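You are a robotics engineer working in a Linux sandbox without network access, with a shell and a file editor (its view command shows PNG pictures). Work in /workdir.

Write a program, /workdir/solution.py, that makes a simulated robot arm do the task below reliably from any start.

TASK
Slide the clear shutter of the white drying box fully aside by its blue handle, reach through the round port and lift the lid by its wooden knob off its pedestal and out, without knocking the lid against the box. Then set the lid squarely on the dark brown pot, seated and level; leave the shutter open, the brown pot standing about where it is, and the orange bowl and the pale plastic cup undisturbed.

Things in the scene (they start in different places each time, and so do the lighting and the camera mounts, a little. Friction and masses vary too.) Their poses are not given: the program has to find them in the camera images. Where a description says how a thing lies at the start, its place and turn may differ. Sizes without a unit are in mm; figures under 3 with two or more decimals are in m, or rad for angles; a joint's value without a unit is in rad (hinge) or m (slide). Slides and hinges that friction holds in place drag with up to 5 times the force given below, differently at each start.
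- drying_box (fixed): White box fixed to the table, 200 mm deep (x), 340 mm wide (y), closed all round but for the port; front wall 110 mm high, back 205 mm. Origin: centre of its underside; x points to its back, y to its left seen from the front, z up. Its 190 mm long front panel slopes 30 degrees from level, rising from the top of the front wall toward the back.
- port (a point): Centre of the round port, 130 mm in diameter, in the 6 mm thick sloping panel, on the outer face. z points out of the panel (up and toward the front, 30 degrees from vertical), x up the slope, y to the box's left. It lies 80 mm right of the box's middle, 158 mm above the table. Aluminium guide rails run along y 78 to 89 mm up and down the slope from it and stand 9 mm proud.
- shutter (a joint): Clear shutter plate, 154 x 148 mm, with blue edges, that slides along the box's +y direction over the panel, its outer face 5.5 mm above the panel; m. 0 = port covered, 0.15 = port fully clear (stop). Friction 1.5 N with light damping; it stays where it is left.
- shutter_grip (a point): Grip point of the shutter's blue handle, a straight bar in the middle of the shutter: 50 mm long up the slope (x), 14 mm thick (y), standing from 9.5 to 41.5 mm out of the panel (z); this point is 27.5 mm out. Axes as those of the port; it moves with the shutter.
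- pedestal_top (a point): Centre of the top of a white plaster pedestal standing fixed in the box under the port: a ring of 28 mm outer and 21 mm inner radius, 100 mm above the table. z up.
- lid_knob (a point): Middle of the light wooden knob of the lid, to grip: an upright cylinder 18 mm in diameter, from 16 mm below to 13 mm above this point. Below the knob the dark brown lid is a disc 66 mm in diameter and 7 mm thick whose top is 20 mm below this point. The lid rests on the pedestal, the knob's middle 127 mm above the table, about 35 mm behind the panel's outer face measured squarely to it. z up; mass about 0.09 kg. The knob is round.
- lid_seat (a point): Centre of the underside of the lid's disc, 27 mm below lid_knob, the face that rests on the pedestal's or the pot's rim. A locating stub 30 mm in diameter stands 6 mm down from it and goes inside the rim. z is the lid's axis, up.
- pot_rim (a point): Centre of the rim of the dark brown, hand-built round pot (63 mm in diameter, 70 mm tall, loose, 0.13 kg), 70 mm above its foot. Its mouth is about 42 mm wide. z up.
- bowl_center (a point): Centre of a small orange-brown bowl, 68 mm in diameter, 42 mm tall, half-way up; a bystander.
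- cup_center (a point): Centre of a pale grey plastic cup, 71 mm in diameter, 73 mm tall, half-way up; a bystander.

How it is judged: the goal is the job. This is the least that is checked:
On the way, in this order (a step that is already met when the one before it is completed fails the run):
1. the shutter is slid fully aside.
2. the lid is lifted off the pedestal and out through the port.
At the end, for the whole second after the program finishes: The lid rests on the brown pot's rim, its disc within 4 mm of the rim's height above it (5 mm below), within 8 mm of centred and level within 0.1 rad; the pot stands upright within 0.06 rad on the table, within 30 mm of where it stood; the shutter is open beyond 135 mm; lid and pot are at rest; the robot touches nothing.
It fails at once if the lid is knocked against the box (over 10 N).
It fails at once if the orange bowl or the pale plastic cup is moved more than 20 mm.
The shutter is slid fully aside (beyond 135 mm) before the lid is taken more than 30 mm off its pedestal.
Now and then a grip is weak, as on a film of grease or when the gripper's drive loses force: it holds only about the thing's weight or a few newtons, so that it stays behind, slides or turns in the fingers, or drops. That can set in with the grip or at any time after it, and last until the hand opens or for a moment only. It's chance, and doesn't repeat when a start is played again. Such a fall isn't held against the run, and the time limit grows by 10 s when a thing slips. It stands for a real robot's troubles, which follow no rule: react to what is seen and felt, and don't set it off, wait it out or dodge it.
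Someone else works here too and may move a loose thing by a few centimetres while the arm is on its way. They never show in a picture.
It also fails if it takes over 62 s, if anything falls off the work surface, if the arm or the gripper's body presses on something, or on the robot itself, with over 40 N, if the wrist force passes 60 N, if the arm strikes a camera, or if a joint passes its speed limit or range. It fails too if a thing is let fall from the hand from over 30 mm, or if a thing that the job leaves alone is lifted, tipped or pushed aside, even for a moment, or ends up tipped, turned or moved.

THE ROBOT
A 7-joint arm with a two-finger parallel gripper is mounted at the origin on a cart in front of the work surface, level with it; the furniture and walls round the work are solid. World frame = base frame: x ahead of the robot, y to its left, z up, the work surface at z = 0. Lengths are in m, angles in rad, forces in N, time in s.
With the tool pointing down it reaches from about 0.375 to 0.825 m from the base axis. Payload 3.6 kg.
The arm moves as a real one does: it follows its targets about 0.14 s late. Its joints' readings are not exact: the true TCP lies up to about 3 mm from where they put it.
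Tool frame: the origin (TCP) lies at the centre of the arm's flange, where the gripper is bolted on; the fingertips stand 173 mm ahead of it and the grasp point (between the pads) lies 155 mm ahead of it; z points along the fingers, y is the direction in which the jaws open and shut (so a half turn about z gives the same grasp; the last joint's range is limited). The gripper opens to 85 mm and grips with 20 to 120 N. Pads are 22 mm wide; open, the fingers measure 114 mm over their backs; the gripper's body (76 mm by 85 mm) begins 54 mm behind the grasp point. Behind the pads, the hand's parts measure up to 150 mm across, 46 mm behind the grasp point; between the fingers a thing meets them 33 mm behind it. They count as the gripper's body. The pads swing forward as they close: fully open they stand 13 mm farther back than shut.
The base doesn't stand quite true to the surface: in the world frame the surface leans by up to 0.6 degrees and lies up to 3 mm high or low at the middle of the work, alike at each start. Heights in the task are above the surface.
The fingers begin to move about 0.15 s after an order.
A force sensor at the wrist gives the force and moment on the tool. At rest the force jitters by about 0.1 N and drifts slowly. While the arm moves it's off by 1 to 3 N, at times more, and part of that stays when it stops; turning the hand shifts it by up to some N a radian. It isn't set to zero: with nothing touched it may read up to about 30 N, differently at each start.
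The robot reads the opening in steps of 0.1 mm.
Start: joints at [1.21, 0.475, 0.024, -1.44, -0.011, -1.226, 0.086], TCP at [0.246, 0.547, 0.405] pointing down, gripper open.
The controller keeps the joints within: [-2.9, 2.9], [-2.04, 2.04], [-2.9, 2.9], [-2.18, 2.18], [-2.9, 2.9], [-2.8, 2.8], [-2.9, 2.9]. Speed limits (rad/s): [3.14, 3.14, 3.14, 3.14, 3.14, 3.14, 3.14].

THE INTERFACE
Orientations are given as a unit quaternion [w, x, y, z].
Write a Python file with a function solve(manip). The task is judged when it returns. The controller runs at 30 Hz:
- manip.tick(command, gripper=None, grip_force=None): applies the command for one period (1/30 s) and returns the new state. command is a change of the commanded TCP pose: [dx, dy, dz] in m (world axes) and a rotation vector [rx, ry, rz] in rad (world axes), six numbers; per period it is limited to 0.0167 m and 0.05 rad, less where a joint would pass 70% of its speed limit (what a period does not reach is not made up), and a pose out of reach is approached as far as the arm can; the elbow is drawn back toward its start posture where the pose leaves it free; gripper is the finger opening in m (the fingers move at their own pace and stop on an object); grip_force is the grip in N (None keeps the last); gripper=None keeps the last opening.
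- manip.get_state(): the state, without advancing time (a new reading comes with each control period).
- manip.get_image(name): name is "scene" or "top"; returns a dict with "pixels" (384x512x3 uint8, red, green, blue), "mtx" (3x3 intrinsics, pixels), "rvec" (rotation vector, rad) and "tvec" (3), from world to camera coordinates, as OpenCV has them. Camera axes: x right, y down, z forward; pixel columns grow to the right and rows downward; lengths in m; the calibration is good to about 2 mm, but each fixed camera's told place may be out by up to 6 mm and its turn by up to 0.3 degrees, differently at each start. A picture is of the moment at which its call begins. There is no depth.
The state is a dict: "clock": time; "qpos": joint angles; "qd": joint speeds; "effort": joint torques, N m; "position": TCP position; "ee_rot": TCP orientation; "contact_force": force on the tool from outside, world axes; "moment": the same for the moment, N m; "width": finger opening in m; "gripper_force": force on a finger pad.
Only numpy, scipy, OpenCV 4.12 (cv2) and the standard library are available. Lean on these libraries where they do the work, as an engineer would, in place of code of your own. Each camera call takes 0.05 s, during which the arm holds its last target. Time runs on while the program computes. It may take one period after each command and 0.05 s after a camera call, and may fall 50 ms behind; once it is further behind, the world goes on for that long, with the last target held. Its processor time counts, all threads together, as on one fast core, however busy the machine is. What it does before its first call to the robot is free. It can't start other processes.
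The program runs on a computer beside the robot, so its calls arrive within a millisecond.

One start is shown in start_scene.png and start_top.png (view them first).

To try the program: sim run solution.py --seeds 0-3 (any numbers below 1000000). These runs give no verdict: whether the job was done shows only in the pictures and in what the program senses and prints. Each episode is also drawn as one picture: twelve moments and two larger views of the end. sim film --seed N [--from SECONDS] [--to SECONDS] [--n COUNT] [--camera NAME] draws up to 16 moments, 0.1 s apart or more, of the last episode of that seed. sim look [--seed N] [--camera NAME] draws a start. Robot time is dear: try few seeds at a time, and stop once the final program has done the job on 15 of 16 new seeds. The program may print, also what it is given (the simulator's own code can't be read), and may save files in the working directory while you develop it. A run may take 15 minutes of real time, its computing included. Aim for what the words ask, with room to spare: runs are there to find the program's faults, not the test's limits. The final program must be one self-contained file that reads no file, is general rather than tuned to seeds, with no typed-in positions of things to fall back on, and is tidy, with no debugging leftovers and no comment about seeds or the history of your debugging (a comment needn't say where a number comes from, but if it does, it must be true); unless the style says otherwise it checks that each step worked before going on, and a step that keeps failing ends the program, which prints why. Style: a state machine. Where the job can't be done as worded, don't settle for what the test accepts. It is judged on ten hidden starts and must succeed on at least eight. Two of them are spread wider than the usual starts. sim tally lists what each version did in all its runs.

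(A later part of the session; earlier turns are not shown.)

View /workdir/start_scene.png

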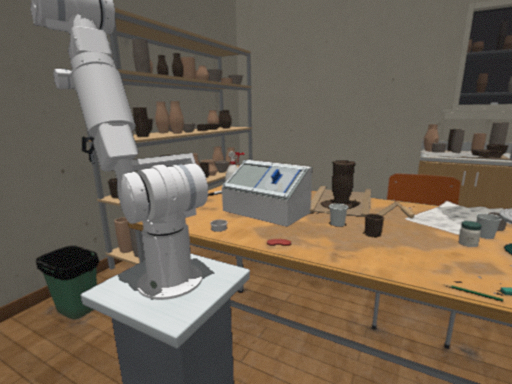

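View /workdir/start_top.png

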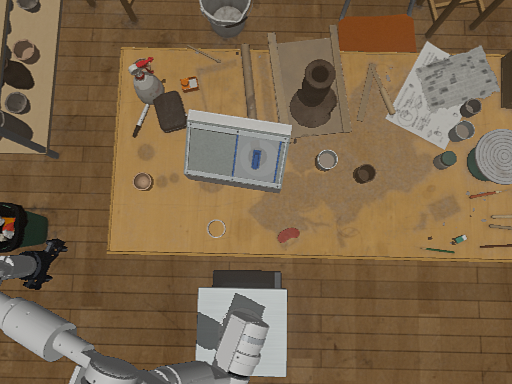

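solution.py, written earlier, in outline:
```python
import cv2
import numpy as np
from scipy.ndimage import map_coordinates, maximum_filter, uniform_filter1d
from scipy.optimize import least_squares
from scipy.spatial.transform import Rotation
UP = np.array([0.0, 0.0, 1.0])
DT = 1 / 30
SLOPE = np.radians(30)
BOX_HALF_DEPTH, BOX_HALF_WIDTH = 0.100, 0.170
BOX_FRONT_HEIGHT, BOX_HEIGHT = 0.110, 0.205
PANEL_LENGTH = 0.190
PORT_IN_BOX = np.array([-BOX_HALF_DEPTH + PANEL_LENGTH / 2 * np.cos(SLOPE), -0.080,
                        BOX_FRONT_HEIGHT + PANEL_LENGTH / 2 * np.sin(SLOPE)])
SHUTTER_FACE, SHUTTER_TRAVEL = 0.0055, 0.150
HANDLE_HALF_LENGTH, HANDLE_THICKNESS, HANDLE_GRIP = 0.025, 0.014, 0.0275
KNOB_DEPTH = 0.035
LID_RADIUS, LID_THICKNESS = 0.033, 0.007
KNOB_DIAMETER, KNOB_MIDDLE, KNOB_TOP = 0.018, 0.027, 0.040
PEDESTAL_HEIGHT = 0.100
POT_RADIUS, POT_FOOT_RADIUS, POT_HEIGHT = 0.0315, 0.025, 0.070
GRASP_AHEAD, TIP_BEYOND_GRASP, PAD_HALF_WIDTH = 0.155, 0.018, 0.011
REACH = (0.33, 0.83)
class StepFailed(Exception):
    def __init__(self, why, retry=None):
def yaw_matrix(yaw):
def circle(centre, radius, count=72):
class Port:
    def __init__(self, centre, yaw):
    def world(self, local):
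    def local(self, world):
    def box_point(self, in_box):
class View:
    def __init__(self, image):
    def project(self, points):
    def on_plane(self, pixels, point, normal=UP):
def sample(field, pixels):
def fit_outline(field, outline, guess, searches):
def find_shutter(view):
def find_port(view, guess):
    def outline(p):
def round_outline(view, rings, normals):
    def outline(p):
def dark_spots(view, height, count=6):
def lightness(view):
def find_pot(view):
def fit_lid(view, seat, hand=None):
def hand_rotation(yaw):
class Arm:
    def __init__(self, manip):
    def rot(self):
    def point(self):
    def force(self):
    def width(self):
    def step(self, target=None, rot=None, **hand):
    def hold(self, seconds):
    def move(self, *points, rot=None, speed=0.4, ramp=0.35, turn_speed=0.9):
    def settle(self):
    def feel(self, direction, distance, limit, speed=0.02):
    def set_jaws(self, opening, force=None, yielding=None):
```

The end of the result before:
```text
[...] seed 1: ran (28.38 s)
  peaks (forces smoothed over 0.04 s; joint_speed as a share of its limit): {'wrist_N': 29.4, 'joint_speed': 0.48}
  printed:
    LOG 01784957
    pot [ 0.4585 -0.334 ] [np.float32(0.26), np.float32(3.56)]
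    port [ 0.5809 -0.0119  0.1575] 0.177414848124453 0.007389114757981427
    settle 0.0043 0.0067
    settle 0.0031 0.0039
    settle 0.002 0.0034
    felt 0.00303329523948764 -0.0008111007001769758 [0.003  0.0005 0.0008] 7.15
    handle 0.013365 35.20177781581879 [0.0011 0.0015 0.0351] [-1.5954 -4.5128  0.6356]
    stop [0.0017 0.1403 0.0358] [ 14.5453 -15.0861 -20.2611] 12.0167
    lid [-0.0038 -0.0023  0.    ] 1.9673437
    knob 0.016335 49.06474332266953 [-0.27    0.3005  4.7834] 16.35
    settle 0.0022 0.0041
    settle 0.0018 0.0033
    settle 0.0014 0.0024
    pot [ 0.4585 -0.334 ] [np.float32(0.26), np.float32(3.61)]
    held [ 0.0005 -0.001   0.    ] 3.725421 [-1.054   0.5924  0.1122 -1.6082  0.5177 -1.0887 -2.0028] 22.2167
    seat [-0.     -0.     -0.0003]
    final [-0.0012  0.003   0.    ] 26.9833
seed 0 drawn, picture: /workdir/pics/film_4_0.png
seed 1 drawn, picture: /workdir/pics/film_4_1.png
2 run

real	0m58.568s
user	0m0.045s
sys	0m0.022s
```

View /workdir/pics/film_4_0.png

```bash
cd /workdir; cat > dev/show.py <<'E'
import sys,pickle; sys.path.insert(0,'.')
from solution import *
rows=[]
for sd in sys.argv[1:]:
    L=pickle.load(open(f'data/s{sd}.pkl','rb'))
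    for cam in('top','scene'):
        r=[]
        for n,s,im in L['images'][1:]:
            if n!=cam: continue
            v=View(im); p=s['position']+Rotation.from_quat(s['ee_rot'],scalar_first=True).apply([0,0,.17])
            if s['width']>.03: p=p+([0,-.13,-.08] if p[2]>.19 else [0,0,-.1]) 
            c=cv2.getRectSubPix(np.ascontiguousarray(im['pixels'][...,::-1]),(75,75),tuple(np.round(v.project(p))))
            r.append(cv2.resize(c,None,fx=4,fy=4,interpolation=cv2.INTER_CUBIC))
        rows.append(np.hstack(r[-6:]))
cv2.imwrite('dev/m.png',np.vstack(rows))
E
python3 dev/show.py 0 1
cat > dev/tr.py <<'E'
import sys,pickle; sys.path.insert(0,'.')
from solution import *
np.set_printoptions(precision=1,suppress=True,linewidth=170,floatmode='fixed')
L=pickle.load(open(f'data/s{sys.argv[1]}.pkl','rb'))
v=View(L['images'][0][2]); P=find_port(v,find_shutter(v))
for a in sys.argv[2:]:
  t0,t1,k,fr=a.split(',')
  for s in [s for s in L['states'] if float(t0)<=s['clock']<=float(t1)][::int(k)]:
    p=s['position']+Rotation.from_quat(s['ee_rot'],scalar_first=True).apply([0,0,.155])
    A=P.axes if fr=='p' else np.eye(3)
    print('%.2f'%s['clock'],1e3*(P.local(p) if fr=='p' else p),1e3*s['cmd'][:3]@A,(s['contact_force']-L['states'][0]['contact_force'])@A,'%.1f %.1f'%(s['width']*1e3,s['gripper_force']))
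  print()
E
python3 dev/tr.py 0 2,4.6,3,p 4.6,5.5,1,p 6.3,7.0,1,p 7,11.6,3,p 11.6,12.6,1,p 24.3,25.8,1,w
```

View /workdir/dev/m.png

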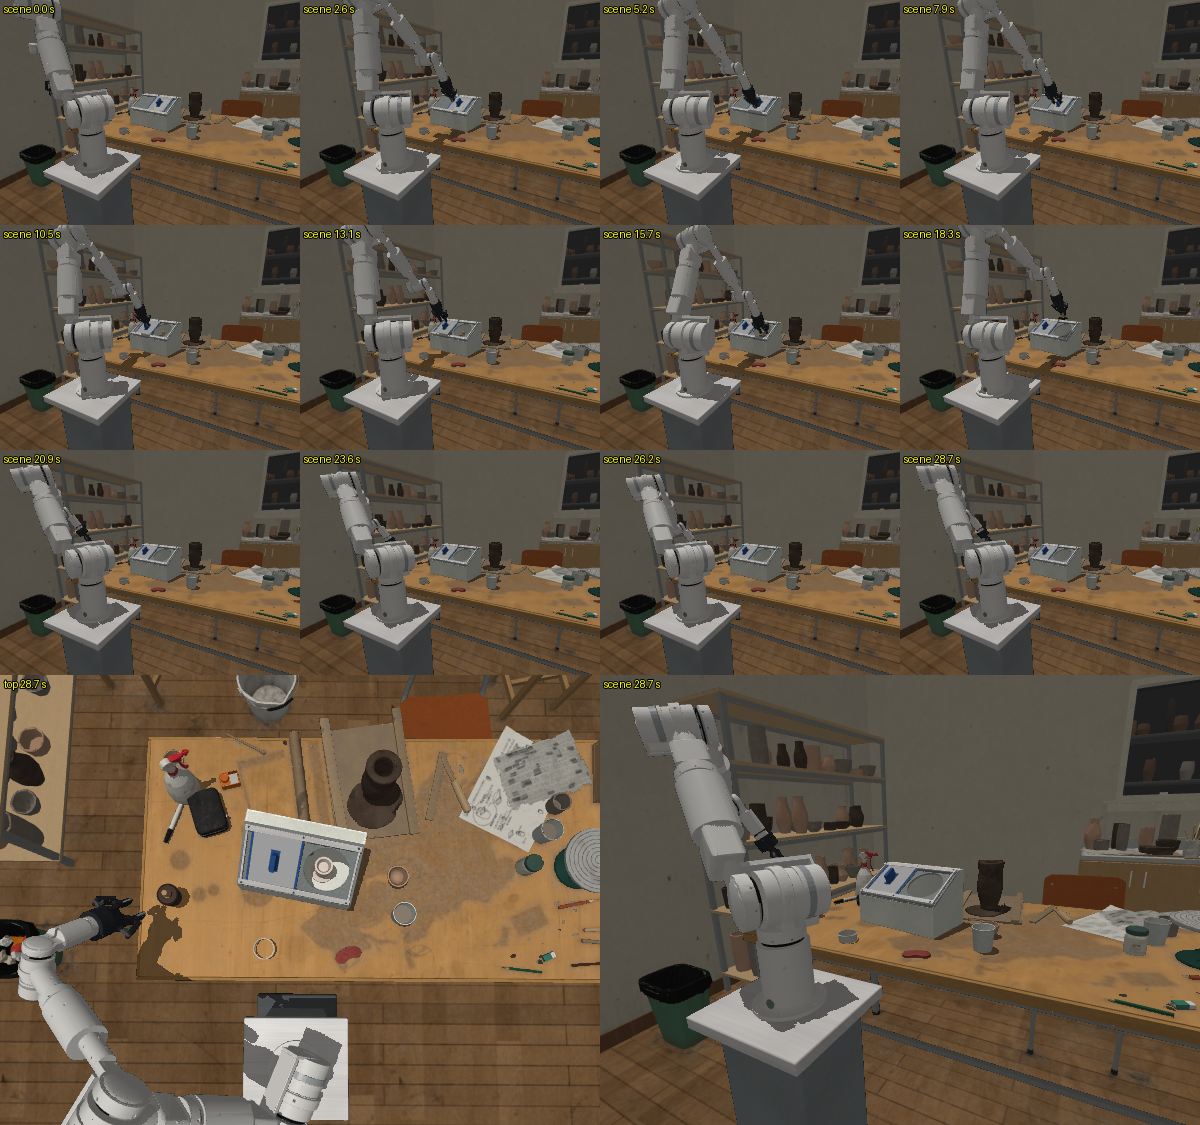

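```text
2.02 [-31.7  47.6 166.4] [-2.4 -3.1 -8.0] [ 5.7 -3.1  0.5] 4.0 0.0
2.12 [-30.4  30.6 144.7] [-3.7 -0.3 -6.9] [ 4.8 -4.0  0.9] 4.0 0.0
2.22 [-35.5  23.7 122.6] [-2.6  0.3 -4.3] [ 4.1 -4.4  0.0] 4.0 0.0
2.32 [-42.8  20.9 105.2] [-0.6  0.1 -1.1] [ 4.3 -2.2  0.1] 4.0 0.0
2.42 [-47.2  20.1  95.9] [0.0 0.0 0.0] [ 4.0 -3.0 -1.0] 4.0 0.0
2.52 [-48.3  20.2  92.6] [0.0 0.0 0.0] [ 4.3 -3.3 -0.5] 4.0 0.0
2.62 [-49.0  20.2  91.2] [0.0 0.0 0.0] [ 4.5 -3.2 -0.4] 4.0 0.0
2.72 [-49.7  20.6  90.3] [-0.5  0.3 -0.5] [ 4.5 -2.5 -0.4] 4.0 0.0
2.82 [-51.2  21.0  89.0] [0.0 0.0 0.0] [ 4.7 -3.5 -0.4] 4.0 0.0
2.92 [-52.7  22.9  87.6] [0.0 0.0 0.0] [ 4.7 -2.8 -0.6] 4.0 0.0
3.02 [-53.3  24.1  87.2] [0.0 0.0 0.0] [ 4.6 -3.5  0.1] 4.0 0.0
3.12 [-53.4  24.8  87.0] [ 0.2 -0.5  0.3] [ 4.7 -3.0 -0.6] 4.0 0.0
3.22 [-53.5  25.0  87.0] [ 0.2 -0.5  0.3] [ 4.8 -3.0 -0.3] 4.0 0.0
3.32 [-53.4  24.6  87.0] [0.0 0.0 0.0] [ 4.7 -3.3 -0.5] 4.0 0.0
3.42 [-53.8  23.8  86.9] [0.0 0.0 0.0] [ 4.4 -3.1 -0.2] 4.0 0.0
3.52 [-53.8  22.8  87.1] [0.0 0.0 0.0] [ 4.2 -2.9 -0.3] 4.0 0.0
3.62 [-53.6  22.2  87.5] [ 0.2 -0.1  0.3] [ 4.1 -3.0 -0.3] 4.0 0.0
3.72 [-53.3  21.7  88.0] [ 0.2 -0.1  0.3] [ 4.0 -3.0 -0.4] 4.0 0.0
3.82 [-52.0  21.5  88.7] [ 0.0  0.0 -1.2] [ 4.9 -2.9 -0.2] 4.0 0.0
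3.92 [-51.3  22.0  88.0] [ 0.0  0.0 -2.5] [ 4.0 -2.4 -0.2] 4.0 0.0
4.02 [-50.1  21.8  83.5] [-0.0  0.0 -3.7] [ 4.1 -2.5  0.7] 4.0 0.0
4.12 [-49.8  21.8  74.7] [ 0.0  0.0 -4.1] [ 5.0 -3.7 -0.0] 4.0 0.0
4.22 [-49.6  21.7  63.3] [ 0.0  0.0 -2.9] [ 5.2 -3.5 -0.0] 4.0 0.0
4.32 [-49.7  21.4  52.9] [-0.0  0.0 -1.7] [ 4.4 -2.8 -0.5] 4.0 0.0
4.42 [-49.8  20.2  45.4] [ 0.0  0.0 -0.4] [ 4.0 -2.7 -0.2] 4.0 0.0
4.52 [-49.9  17.7  41.3] [0.0 0.0 0.0] [ 4.3 -3.0 -0.6] 4.0 0.0

4.62 [-50.0  18.5  40.1] [0.0 0.0 0.0] [ 4.1 -3.3 -0.3] 4.0 0.0
4.65 [-50.0  19.0  40.0] [-0.0 -0.0 -0.7] [ 4.6 -2.9 -0.3] 4.0 0.0
4.68 [-50.0  19.4  39.8] [-0.0 -0.0 -0.7] [ 4.3 -3.7  0.4] 4.0 0.0
4.72 [-50.0  19.8  39.6] [-0.0 -0.0 -0.7] [ 4.5 -3.2  0.1] 4.0 0.0
4.75 [-50.1  20.3  39.2] [-0.0 -0.0 -0.7] [ 4.6 -3.6  0.3] 4.0 0.0
4.78 [-50.2  20.8  38.7] [-0.0 -0.0 -0.7] [ 4.2 -3.4 -0.2] 4.0 0.0
4.82 [-50.3  21.4  38.2] [-0.0 -0.0 -0.7] [ 4.4 -3.1 -0.3] 4.0 0.0
4.85 [-50.4  21.9  37.6] [-0.0 -0.0 -0.7] [ 4.5 -3.5 -0.4] 4.0 0.0
4.88 [-50.5  22.5  36.9] [-0.0 -0.0 -0.7] [ 4.6 -3.3 -0.1] 4.0 0.0
4.92 [-50.6  23.0  36.3] [-0.0 -0.0 -0.7] [ 4.7 -2.9 -0.1] 4.0 0.0
4.95 [-50.7  23.5  35.6] [-0.0 -0.0 -0.7] [ 4.5 -2.8 -0.3] 4.0 0.0
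4.98 [-50.8  24.0  35.0] [-0.0 -0.0 -0.7] [ 4.6 -3.0 -0.3] 4.0 0.0
5.02 [-50.9  24.3  34.3] [-0.0 -0.0 -0.7] [ 4.3 -2.4 -0.2] 4.0 0.0
5.05 [-50.9  23.9  33.6] [-0.0 -0.0 -0.7] [ 4.4 -3.3 -0.1] 4.0 0.0
5.08 [-50.9  23.5  32.9] [-0.0 -0.0 -0.7] [ 4.4 -3.3 -0.4] 4.0 0.0
5.12 [-50.8  23.2  32.3] [-0.0 -0.0 -0.7] [ 4.0 -3.2 -0.1] 4.0 0.0
5.15 [-50.7  22.9  31.6] [-0.0 -0.0 -0.7] [ 3.8 -3.4 -0.2] 4.0 0.0
5.18 [-50.6  22.6  30.9] [-0.0 -0.0 -0.7] [ 4.4 -3.5 -0.3] 4.0 0.0
5.22 [-50.5  22.4  30.2] [-0.0 -0.0 -0.7] [ 4.8 -3.5 -0.0] 4.0 0.0
5.25 [-50.5  22.1  29.5] [-0.0 -0.0 -0.7] [ 4.5 -3.9 -0.0] 4.0 0.0
5.28 [-50.5  21.9  28.9] [-0.0 -0.0 -0.7] [ 4.6 -3.3 -0.4] 4.0 0.0
5.32 [-50.4  21.8  28.2] [-0.0 -0.0 -0.7] [ 4.3 -3.2 -0.5] 4.0 0.0
5.35 [-50.4  21.6  27.5] [-0.0 -0.0 -0.7] [ 4.7 -2.8  0.2] 4.0 0.0
5.38 [-50.4  21.5  26.8] [-0.0 -0.0 -0.7] [ 4.5 -2.8 -0.1] 4.0 0.0
5.42 [-50.4  21.4  26.2] [-0.0 -0.0 -0.7] [ 3.9 -1.9  6.8] 4.0 3.9
5.45 [-50.4  21.4  26.0] [0.0 0.0 3.7] [ 1.4 -1.2 27.0] 4.0 13.3
5.48 [-50.4  21.4  25.9] [ 0.1 -0.0  0.4] [ 1.0 -0.6 32.8] 4.0 16.5

6.32 [-44.6  20.5  39.5] [ 0.7 -0.0  0.0] [ 4.4 -3.5  0.0] 4.0 0.0
6.35 [-43.9  20.4  39.6] [ 0.7 -0.0  0.0] [ 4.5 -3.1  0.1] 4.0 0.0
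6.38 [-43.2  20.4  39.6] [ 0.7 -0.0  0.0] [ 4.4 -3.1 -0.3] 4.0 0.0
6.42 [-42.5  20.5  39.6] [ 0.7 -0.0  0.0] [ 4.0 -3.0 -0.3] 4.0 0.0
6.45 [-41.8  20.5  39.7] [ 0.7 -0.0  0.0] [ 4.3 -2.9 -0.2] 4.0 0.0
6.48 [-41.0  20.5  39.7] [ 0.7 -0.0  0.0] [ 4.2 -3.2 -0.0] 4.0 0.0
6.52 [-40.3  20.6  39.8] [ 0.7 -0.0  0.0] [ 4.1 -3.5 -0.1] 4.0 0.0
6.55 [-39.6  20.6  39.8] [ 0.7 -0.0  0.0] [ 4.1 -3.5 -0.1] 4.0 0.0
6.58 [-38.9  20.5  39.9] [ 0.7 -0.0  0.0] [ 4.3 -3.2 -0.1] 4.0 0.0
6.62 [-38.7  20.5  39.9] [ 0.7 -0.0  0.0] [ 2.3 -2.3  0.9] 4.0 0.9
6.65 [-38.7  20.5  39.9] [ 0.7 -0.0  0.0] [ 0.4 -2.3  1.7] 4.0 2.0
6.68 [-38.6  20.5  39.9] [-1.6  0.0 -0.0] [-1.2 -2.1  3.4] 4.0 3.0
6.72 [-38.6  20.5  39.9] [-0.6 -0.1  0.2] [-2.4 -1.9  4.4] 4.0 3.4
6.75 [-38.6  20.5  39.9] [-1.2 -0.2  0.3] [-1.6 -1.6  4.2] 4.0 3.1
6.78 [-38.6  20.5  39.9] [-1.2 -0.2  0.3] [-2.0 -1.6  4.5] 4.0 3.2
6.82 [-38.6  20.5  39.9] [-1.2 -0.2  0.3] [-1.8 -2.3  3.6] 4.0 3.1
6.85 [-38.6  20.6  39.9] [-1.2 -0.2  0.3] [-0.6 -4.1  2.2] 4.0 2.7
6.88 [-38.7  20.5  39.9] [-0.6 -0.1  0.2] [ 1.2 -3.1  0.8] 4.0 1.7
6.92 [-38.7  20.5  39.9] [0.0 0.0 0.0] [ 3.3 -3.0 -0.5] 4.0 0.5
6.95 [-38.9  20.5  40.0] [0.0 0.0 0.0] [ 4.7 -2.8  0.1] 4.0 0.0
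6.98 [-39.5  20.3  40.2] [0.0 0.0 0.0] [ 4.5 -2.9  0.1] 4.0 0.0

7.02 [-40.2  20.2  40.3] [0.0 0.0 0.0] [ 4.2 -3.0 -0.1] 4.0 0.0
7.12 [-41.5  19.7  40.5] [0.0 0.0 0.0] [ 4.3 -3.0  0.0] 14.8 0.0
7.22 [-42.2  19.6  40.7] [0.0 0.0 0.0] [ 4.2 -2.9 -0.1] 29.8 0.0
7.32 [-42.5  19.6  40.8] [0.0 0.0 0.0] [ 4.5 -3.0 -0.2] 44.1 0.0
7.42 [-42.7  19.6  40.9] [0.0 0.0 0.0] [ 4.2 -3.0 -0.3] 45.0 0.0
7.52 [-42.8  19.6  40.9] [ 0.7  0.0 -0.1] [ 4.5 -3.1 -0.4] 45.0 0.0
7.62 [-42.8  19.6  40.9] [ 1.7  0.1 -0.2] [ 4.7 -2.6 -0.2] 45.0 0.0
7.72 [-40.3  19.0  41.2] [ 2.8  0.1 -0.2] [ 4.0 -2.8 -0.5] 45.0 0.0
7.82 [-32.5  20.0  41.5] [ 3.8  0.1 -0.3] [ 4.3 -2.6 -0.2] 45.0 0.0
7.92 [-22.9  20.6  40.5] [ 2.8  0.1 -0.2] [ 4.3 -1.8  0.5] 45.0 0.0
8.02 [-13.6  20.9  39.2] [ 1.7  0.1 -0.2] [ 4.5 -3.5 -0.2] 45.0 0.0
8.12 [-6.8 21.0 38.2] [ 0.7  0.0 -0.1] [ 4.5 -2.9  0.1] 45.0 0.0
8.22 [-2.8 20.9 37.6] [0.0 0.0 0.0] [ 4.5 -3.1  0.2] 45.0 0.0
8.32 [-1.6 20.8 37.3] [0.0 0.0 0.0] [ 4.5 -3.1  0.0] 45.0 0.0
8.42 [-1.3 20.9 37.2] [0.0 0.0 0.0] [ 4.5 -3.1  0.0] 45.0 0.0
8.52 [-1.2 21.0 37.2] [0.0 0.0 0.0] [ 4.2 -3.2 -0.1] 43.6 0.0
8.62 [-1.1 21.1 37.1] [0.0 0.0 0.0] [ 4.4 -3.5 -0.0] 29.3 0.0
8.72 [-1.1 20.9 37.0] [0.0 0.0 0.0] [ 3.2 -8.5  2.3] 14.3 2.2
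8.82 [-1.1 20.8 37.1] [0.0 0.0 0.0] [ 2.0 -4.4 10.8] 13.5 34.3
9.02 [-1.1 20.8 37.0] [ 0.0  0.7 -0.0] [ 0.8 -4.1 16.4] 13.5 34.9
9.12 [-1.1 20.8 37.0] [-0.0  1.8  0.0] [ 0.3 -5.1 14.7] 13.5 35.2
9.22 [-1.1 20.8 37.1] [-0.0  2.9  0.0] [ 1.8 -5.4  8.1] 13.5 36.3
9.32 [-1.1 24.6 37.2] [-0.0  4.0  0.0] [ 2.1 -8.9  4.8] 13.5 36.3
9.42 [-1.1 34.3 37.2] [-0.0  4.0  0.0] [ 1.3 -9.0 11.0] 13.5 37.0
9.52 [-1.1 45.7 37.2] [-0.0  4.0  0.0] [-0.3 -8.6 13.5] 13.5 37.3
9.62 [-1.1 57.5 37.3] [-0.0  4.0  0.0] [ 0.7 -8.5 16.5] 13.5 37.7
9.72 [-1.1 69.5 37.3] [-0.0  4.0  0.0] [-1.8 -8.9 19.4] 13.5 38.2
9.82 [-1.1 81.5 37.4] [-0.0  4.0  0.0] [-1.6 -8.5 21.8] 13.5 38.8
9.92 [-1.1 93.6 37.4] [ 0.0  3.6 -0.0] [-2.7 -8.2 24.7] 13.5 39.3
10.02 [ -1.1 105.8  37.5] [-0.0  2.5  0.0] [-2.8 -8.1 24.0] 13.5 38.9
10.12 [ -1.1 117.9  37.6] [ 0.0  1.4 -0.0] [ 1.3 -8.0 16.4] 13.5 36.3
10.22 [ -1.1 126.4  37.7] [-0.0  0.4  0.0] [ 1.2 -7.2 16.8] 13.5 35.3
10.32 [ -1.1 129.3  37.7] [0.0 0.0 0.0] [ 1.8 -8.2 16.2] 13.5 35.4
10.42 [ -1.1 129.8  37.7] [0.0 0.0 0.0] [ 0.8 -6.8 14.4] 13.5 35.4
10.52 [ -1.1 129.8  37.7] [-0.0  0.7  0.0] [-0.2 -7.3 13.9] 13.5 35.7
10.62 [ -1.1 129.8  37.7] [-0.0  0.7  0.0] [-0.2 -8.2 17.2] 13.5 36.8
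10.72 [ -1.1 130.4  37.7] [-0.0  0.7  0.0] [-0.8 -8.5 19.6] 13.5 37.8
10.82 [ -1.1 132.5  37.7] [-0.0  0.7  0.0] [-1.0 -8.6 18.7] 13.5 37.7
10.92 [ -1.1 134.9  37.7] [-0.0  0.7  0.0] [-0.4 -8.2 17.8] 13.5 37.4
11.02 [ -1.1 137.0  37.7] [-0.0  0.7  0.0] [-0.5 -8.3 17.9] 13.5 37.3
11.12 [ -1.1 139.1  37.7] [-0.0  0.7  0.0] [-1.1 -8.7 18.1] 13.5 37.3
11.22 [ -1.1 141.2  37.8] [-0.0  0.7  0.0] [-1.5 -8.0 17.5] 13.5 37.2
11.32 [ -1.1 143.3  37.8] [-0.0  0.7  0.0] [-0.9 -8.6 17.8] 13.5 37.1
11.42 [ -1.1 145.5  37.8] [-0.0  0.7  0.0] [-0.6 -8.7 17.3] 13.5 37.0
11.52 [ -1.1 147.6  37.8] [-0.0  0.7  0.0] [-0.5 -8.2 17.4] 13.5 36.9

11.62 [ -1.1 149.0  37.8] [-0.0  0.7  0.0] [-1.9 -9.1 22.1] 13.5 37.8
11.65 [ -1.1 149.0  37.8] [-0.0  0.7  0.0] [ -1.6 -10.0  22.6] 13.5 38.3
11.68 [ -1.1 149.0  37.7] [-0.0  0.7  0.0] [ -2.3 -10.3  24.8] 13.5 39.0
11.72 [ -1.1 149.0  37.7] [-0.0  0.7  0.0] [ -3.1 -11.1  26.1] 13.5 39.6
11.75 [ -1.1 149.0  37.7] [-0.0  0.7  0.0] [ -3.4 -11.7  27.7] 13.5 40.3
11.78 [ -1.1 149.0  37.7] [-0.0  0.7  0.0] [ -3.9 -12.0  29.2] 13.5 41.0
11.82 [ -1.1 149.0  37.7] [-0.0  0.7  0.0] [ -4.8 -12.6  30.7] 13.5 41.7
11.85 [ -1.1 149.1  37.7] [-0.0  0.7  0.0] [ -5.4 -12.7  31.6] 13.5 42.3
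11.88 [ -1.1 149.1  37.7] [-0.0  0.7  0.0] [ -5.9 -13.0  31.1] 13.5 42.7
11.92 [ -1.0 149.1  37.7] [-0.0  0.7  0.0] [ -5.9 -13.1  31.2] 13.5 43.3
11.95 [ -1.0 149.1  37.7] [-0.0  0.7  0.0] [ -6.4 -13.2  30.1] 13.5 43.7
11.98 [ -1.0 149.1  37.7] [-0.0  0.7  0.0] [ -6.4 -13.5  29.8] 13.5 44.2
12.02 [ -1.0 149.1  37.7] [-0.0  0.7  0.0] [ -6.9 -13.9  28.9] 13.5 44.6
12.05 [ -1.0 149.1  37.7] [-0.0  0.7  0.0] [ -6.7 -16.1  30.1] 13.5 45.3
12.08 [ -1.0 149.2  37.7] [-0.0  0.7  0.0] [ -6.7 -17.5  30.9] 13.5 45.7
12.12 [ -1.0 149.2  37.7] [ -0.0 -17.2   0.0] [ -7.0 -18.6  31.8] 13.5 46.0
12.15 [ -1.0 149.2  37.6] [0.0 0.0 0.0] [ -9.1 -17.7  41.0] 13.5 47.1
12.18 [ -1.0 149.1  37.7] [0.0 0.0 0.0] [ -8.6 -13.5  34.8] 13.5 44.8
12.22 [ -1.0 149.1  37.7] [0.0 0.0 0.0] [ -6.6 -12.5  31.6] 13.5 42.2
12.25 [ -1.1 149.0  37.7] [0.0 0.0 0.0] [ -5.4 -11.4  31.9] 13.5 40.6
12.28 [ -1.0 149.2  37.4] [0.0 0.0 0.0] [ 1.2 -7.2  3.2] 14.8 0.5
12.32 [  0.4 149.9  36.4] [0.0 0.0 0.0] [ 6.3 -1.8 -1.6] 19.4 0.0
12.35 [  0.6 149.3  36.2] [0.0 0.0 0.0] [ 4.8 -3.2  0.4] 24.3 0.0
12.38 [  0.7 148.5  35.9] [0.0 0.0 0.0] [ 4.5 -2.5 -0.1] 29.3 0.0
12.42 [  0.5 147.7  35.5] [0.0 0.0 0.0] [ 3.7 -2.8 -0.1] 34.3 0.0
12.45 [  0.3 146.9  35.4] [0.0 0.0 0.0] [ 4.1 -3.2  0.3] 39.3 0.0
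12.48 [  0.3 146.2  35.4] [0.0 0.0 0.0] [ 4.5 -2.8  0.1] 43.9 0.0
12.52 [  0.1 145.9  35.5] [0.0 0.0 0.0] [ 4.7 -3.5 -0.6] 45.0 0.0
12.55 [ -0.1 146.3  35.7] [0.0 0.0 0.0] [ 4.7 -2.7  0.0] 45.0 0.0
12.58 [ -0.2 146.8  35.9] [0.0 0.0 0.0] [ 4.6 -2.8 -0.3] 45.0 0.0

24.32 [521.5 386.9 120.1] [0.0 0.0 0.0] [ 2.8 -6.0  1.0] 16.2 48.8
24.35 [521.3 387.0 119.9] [0.0 0.0 0.0] [ 3.0 -6.0  1.1] 16.2 48.8
24.38 [521.2 387.2 119.8] [0.0 0.0 0.0] [ 2.7 -6.2  0.9] 16.2 48.8
24.42 [521.1 387.3 119.6] [0.0 0.0 0.0] [ 2.8 -6.1  1.2] 16.2 48.8
24.45 [521.0 387.5 119.5] [0.0 0.0 0.0] [ 2.8 -6.3  1.0] 16.2 48.8
24.48 [520.9 387.6 119.5] [ 0.0  0.0 -0.5] [ 2.8 -6.0  0.7] 16.2 48.8
24.52 [520.8 387.8 119.4] [ 0.0  0.0 -0.5] [ 2.6 -6.1  1.2] 16.2 48.8
24.55 [520.7 387.8 119.3] [ 0.0  0.0 -0.5] [ 2.9 -6.0  1.1] 16.2 48.8
24.58 [520.6 388.0 119.0] [ 0.0  0.0 -0.5] [ 3.0 -5.9  1.4] 16.2 48.8
24.62 [520.5 388.1 118.6] [ 0.0  0.0 -0.5] [ 2.9 -5.6  1.1] 16.2 48.8
24.65 [520.4 388.2 118.1] [ 0.0  0.0 -0.5] [ 2.4 -5.8  1.2] 16.2 48.8
24.68 [520.3 388.2 117.6] [ 0.0  0.0 -0.5] [ 2.5 -5.6  1.1] 16.2 48.8
24.72 [520.2 388.3 117.1] [ 0.0  0.0 -0.5] [ 2.2 -6.0  0.8] 16.2 48.8
24.75 [520.2 388.4 116.6] [ 0.0  0.0 -0.5] [ 2.3 -6.0  0.9] 16.2 48.8
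24.78 [520.1 388.5 116.1] [ 0.0  0.0 -0.5] [ 2.2 -5.8  1.0] 16.2 48.8
24.82 [520.1 388.6 115.6] [ 0.0  0.0 -0.5] [ 2.4 -5.9  0.8] 16.2 48.8
24.85 [520.0 388.6 115.1] [ 0.0  0.0 -0.5] [ 2.7 -6.0  0.8] 16.2 48.8
24.88 [520.0 388.6 114.6] [ 0.0  0.0 -0.5] [ 2.8 -5.7  1.1] 16.2 48.8
24.92 [520.0 388.6 114.1] [ 0.0  0.0 -0.5] [ 2.7 -5.8  0.9] 16.2 48.8
24.95 [520.0 388.6 113.6] [ 0.0  0.0 -0.5] [ 2.9 -5.9  0.8] 16.2 48.8
24.98 [520.1 388.6 113.1] [ 0.0  0.0 -0.5] [ 2.7 -6.1  1.0] 16.2 48.8
25.02 [520.1 388.5 112.6] [ 0.0  0.0 -0.5] [ 2.7 -6.0  1.0] 16.2 48.8
25.05 [520.2 388.4 112.1] [ 0.0  0.0 -0.5] [ 3.0 -6.0  0.8] 16.2 48.8
25.08 [520.2 388.3 111.6] [ 0.0  0.0 -0.5] [ 2.8 -5.7  0.5] 16.2 48.8
25.12 [520.3 388.2 111.1] [ 0.0  0.0 -0.5] [ 2.7 -6.2  0.8] 16.2 48.8
25.15 [520.4 388.2 110.6] [ 0.0  0.0 -0.5] [ 2.8 -6.1  0.8] 16.2 48.8
25.18 [520.4 388.1 110.1] [ 0.0  0.0 -0.5] [ 2.7 -6.1  0.8] 16.2 48.8
25.22 [520.4 388.0 109.6] [ 0.0  0.0 -0.5] [ 3.0 -6.2  1.2] 16.2 48.8
25.25 [520.5 388.0 109.1] [ 0.0  0.0 -0.5] [ 3.1 -6.5  1.0] 16.2 48.8
25.28 [520.5 388.0 108.6] [ 0.0  0.0 -0.5] [ 2.8 -6.3  1.2] 16.2 48.8
25.32 [520.5 387.9 108.1] [ 0.0  0.0 -0.5] [ 2.7 -6.0  1.0] 16.2 48.8
25.35 [520.5 387.9 107.6] [ 0.0  0.0 -0.5] [ 2.2 -6.0  1.0] 16.2 48.8
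25.38 [520.6 387.9 107.1] [ 0.0  0.0 -0.5] [ 2.6 -5.9  0.7] 16.2 48.8
25.42 [520.6 387.9 106.6] [ 0.0  0.0 -0.5] [ 2.6 -5.5  1.8] 16.2 49.0
25.45 [520.8 387.8 106.5] [ 0.0  0.0 -0.5] [ 1.9 -6.0  5.6] 16.2 49.3
25.48 [520.8 387.9 106.4] [0.0 0.0 2.5] [ 1.7 -5.8  7.4] 16.2 49.4
25.62 [520.6 388.2 106.4] [0.0 0.0 0.0] [ 3.2 -6.7  7.1] 16.2 49.3
25.65 [520.6 388.0 106.4] [0.0 0.0 0.0] [ 2.5 -6.3  7.9] 16.2 49.4
25.68 [520.7 387.9 106.4] [0.0 0.0 0.0] [ 1.9 -5.8  8.4] 16.2 49.5
25.72 [520.6 387.9 106.4] [0.0 0.0 0.0] [ 1.9 -5.6  9.0] 16.2 49.6
25.75 [520.6 388.0 106.3] [0.0 0.0 0.0] [ 2.3 -6.3  7.4] 17.7 5.4
25.78 [520.6 388.6 105.7] [0.0 0.0 0.0] [ 4.3 -3.7  1.3] 22.1 0.0
```

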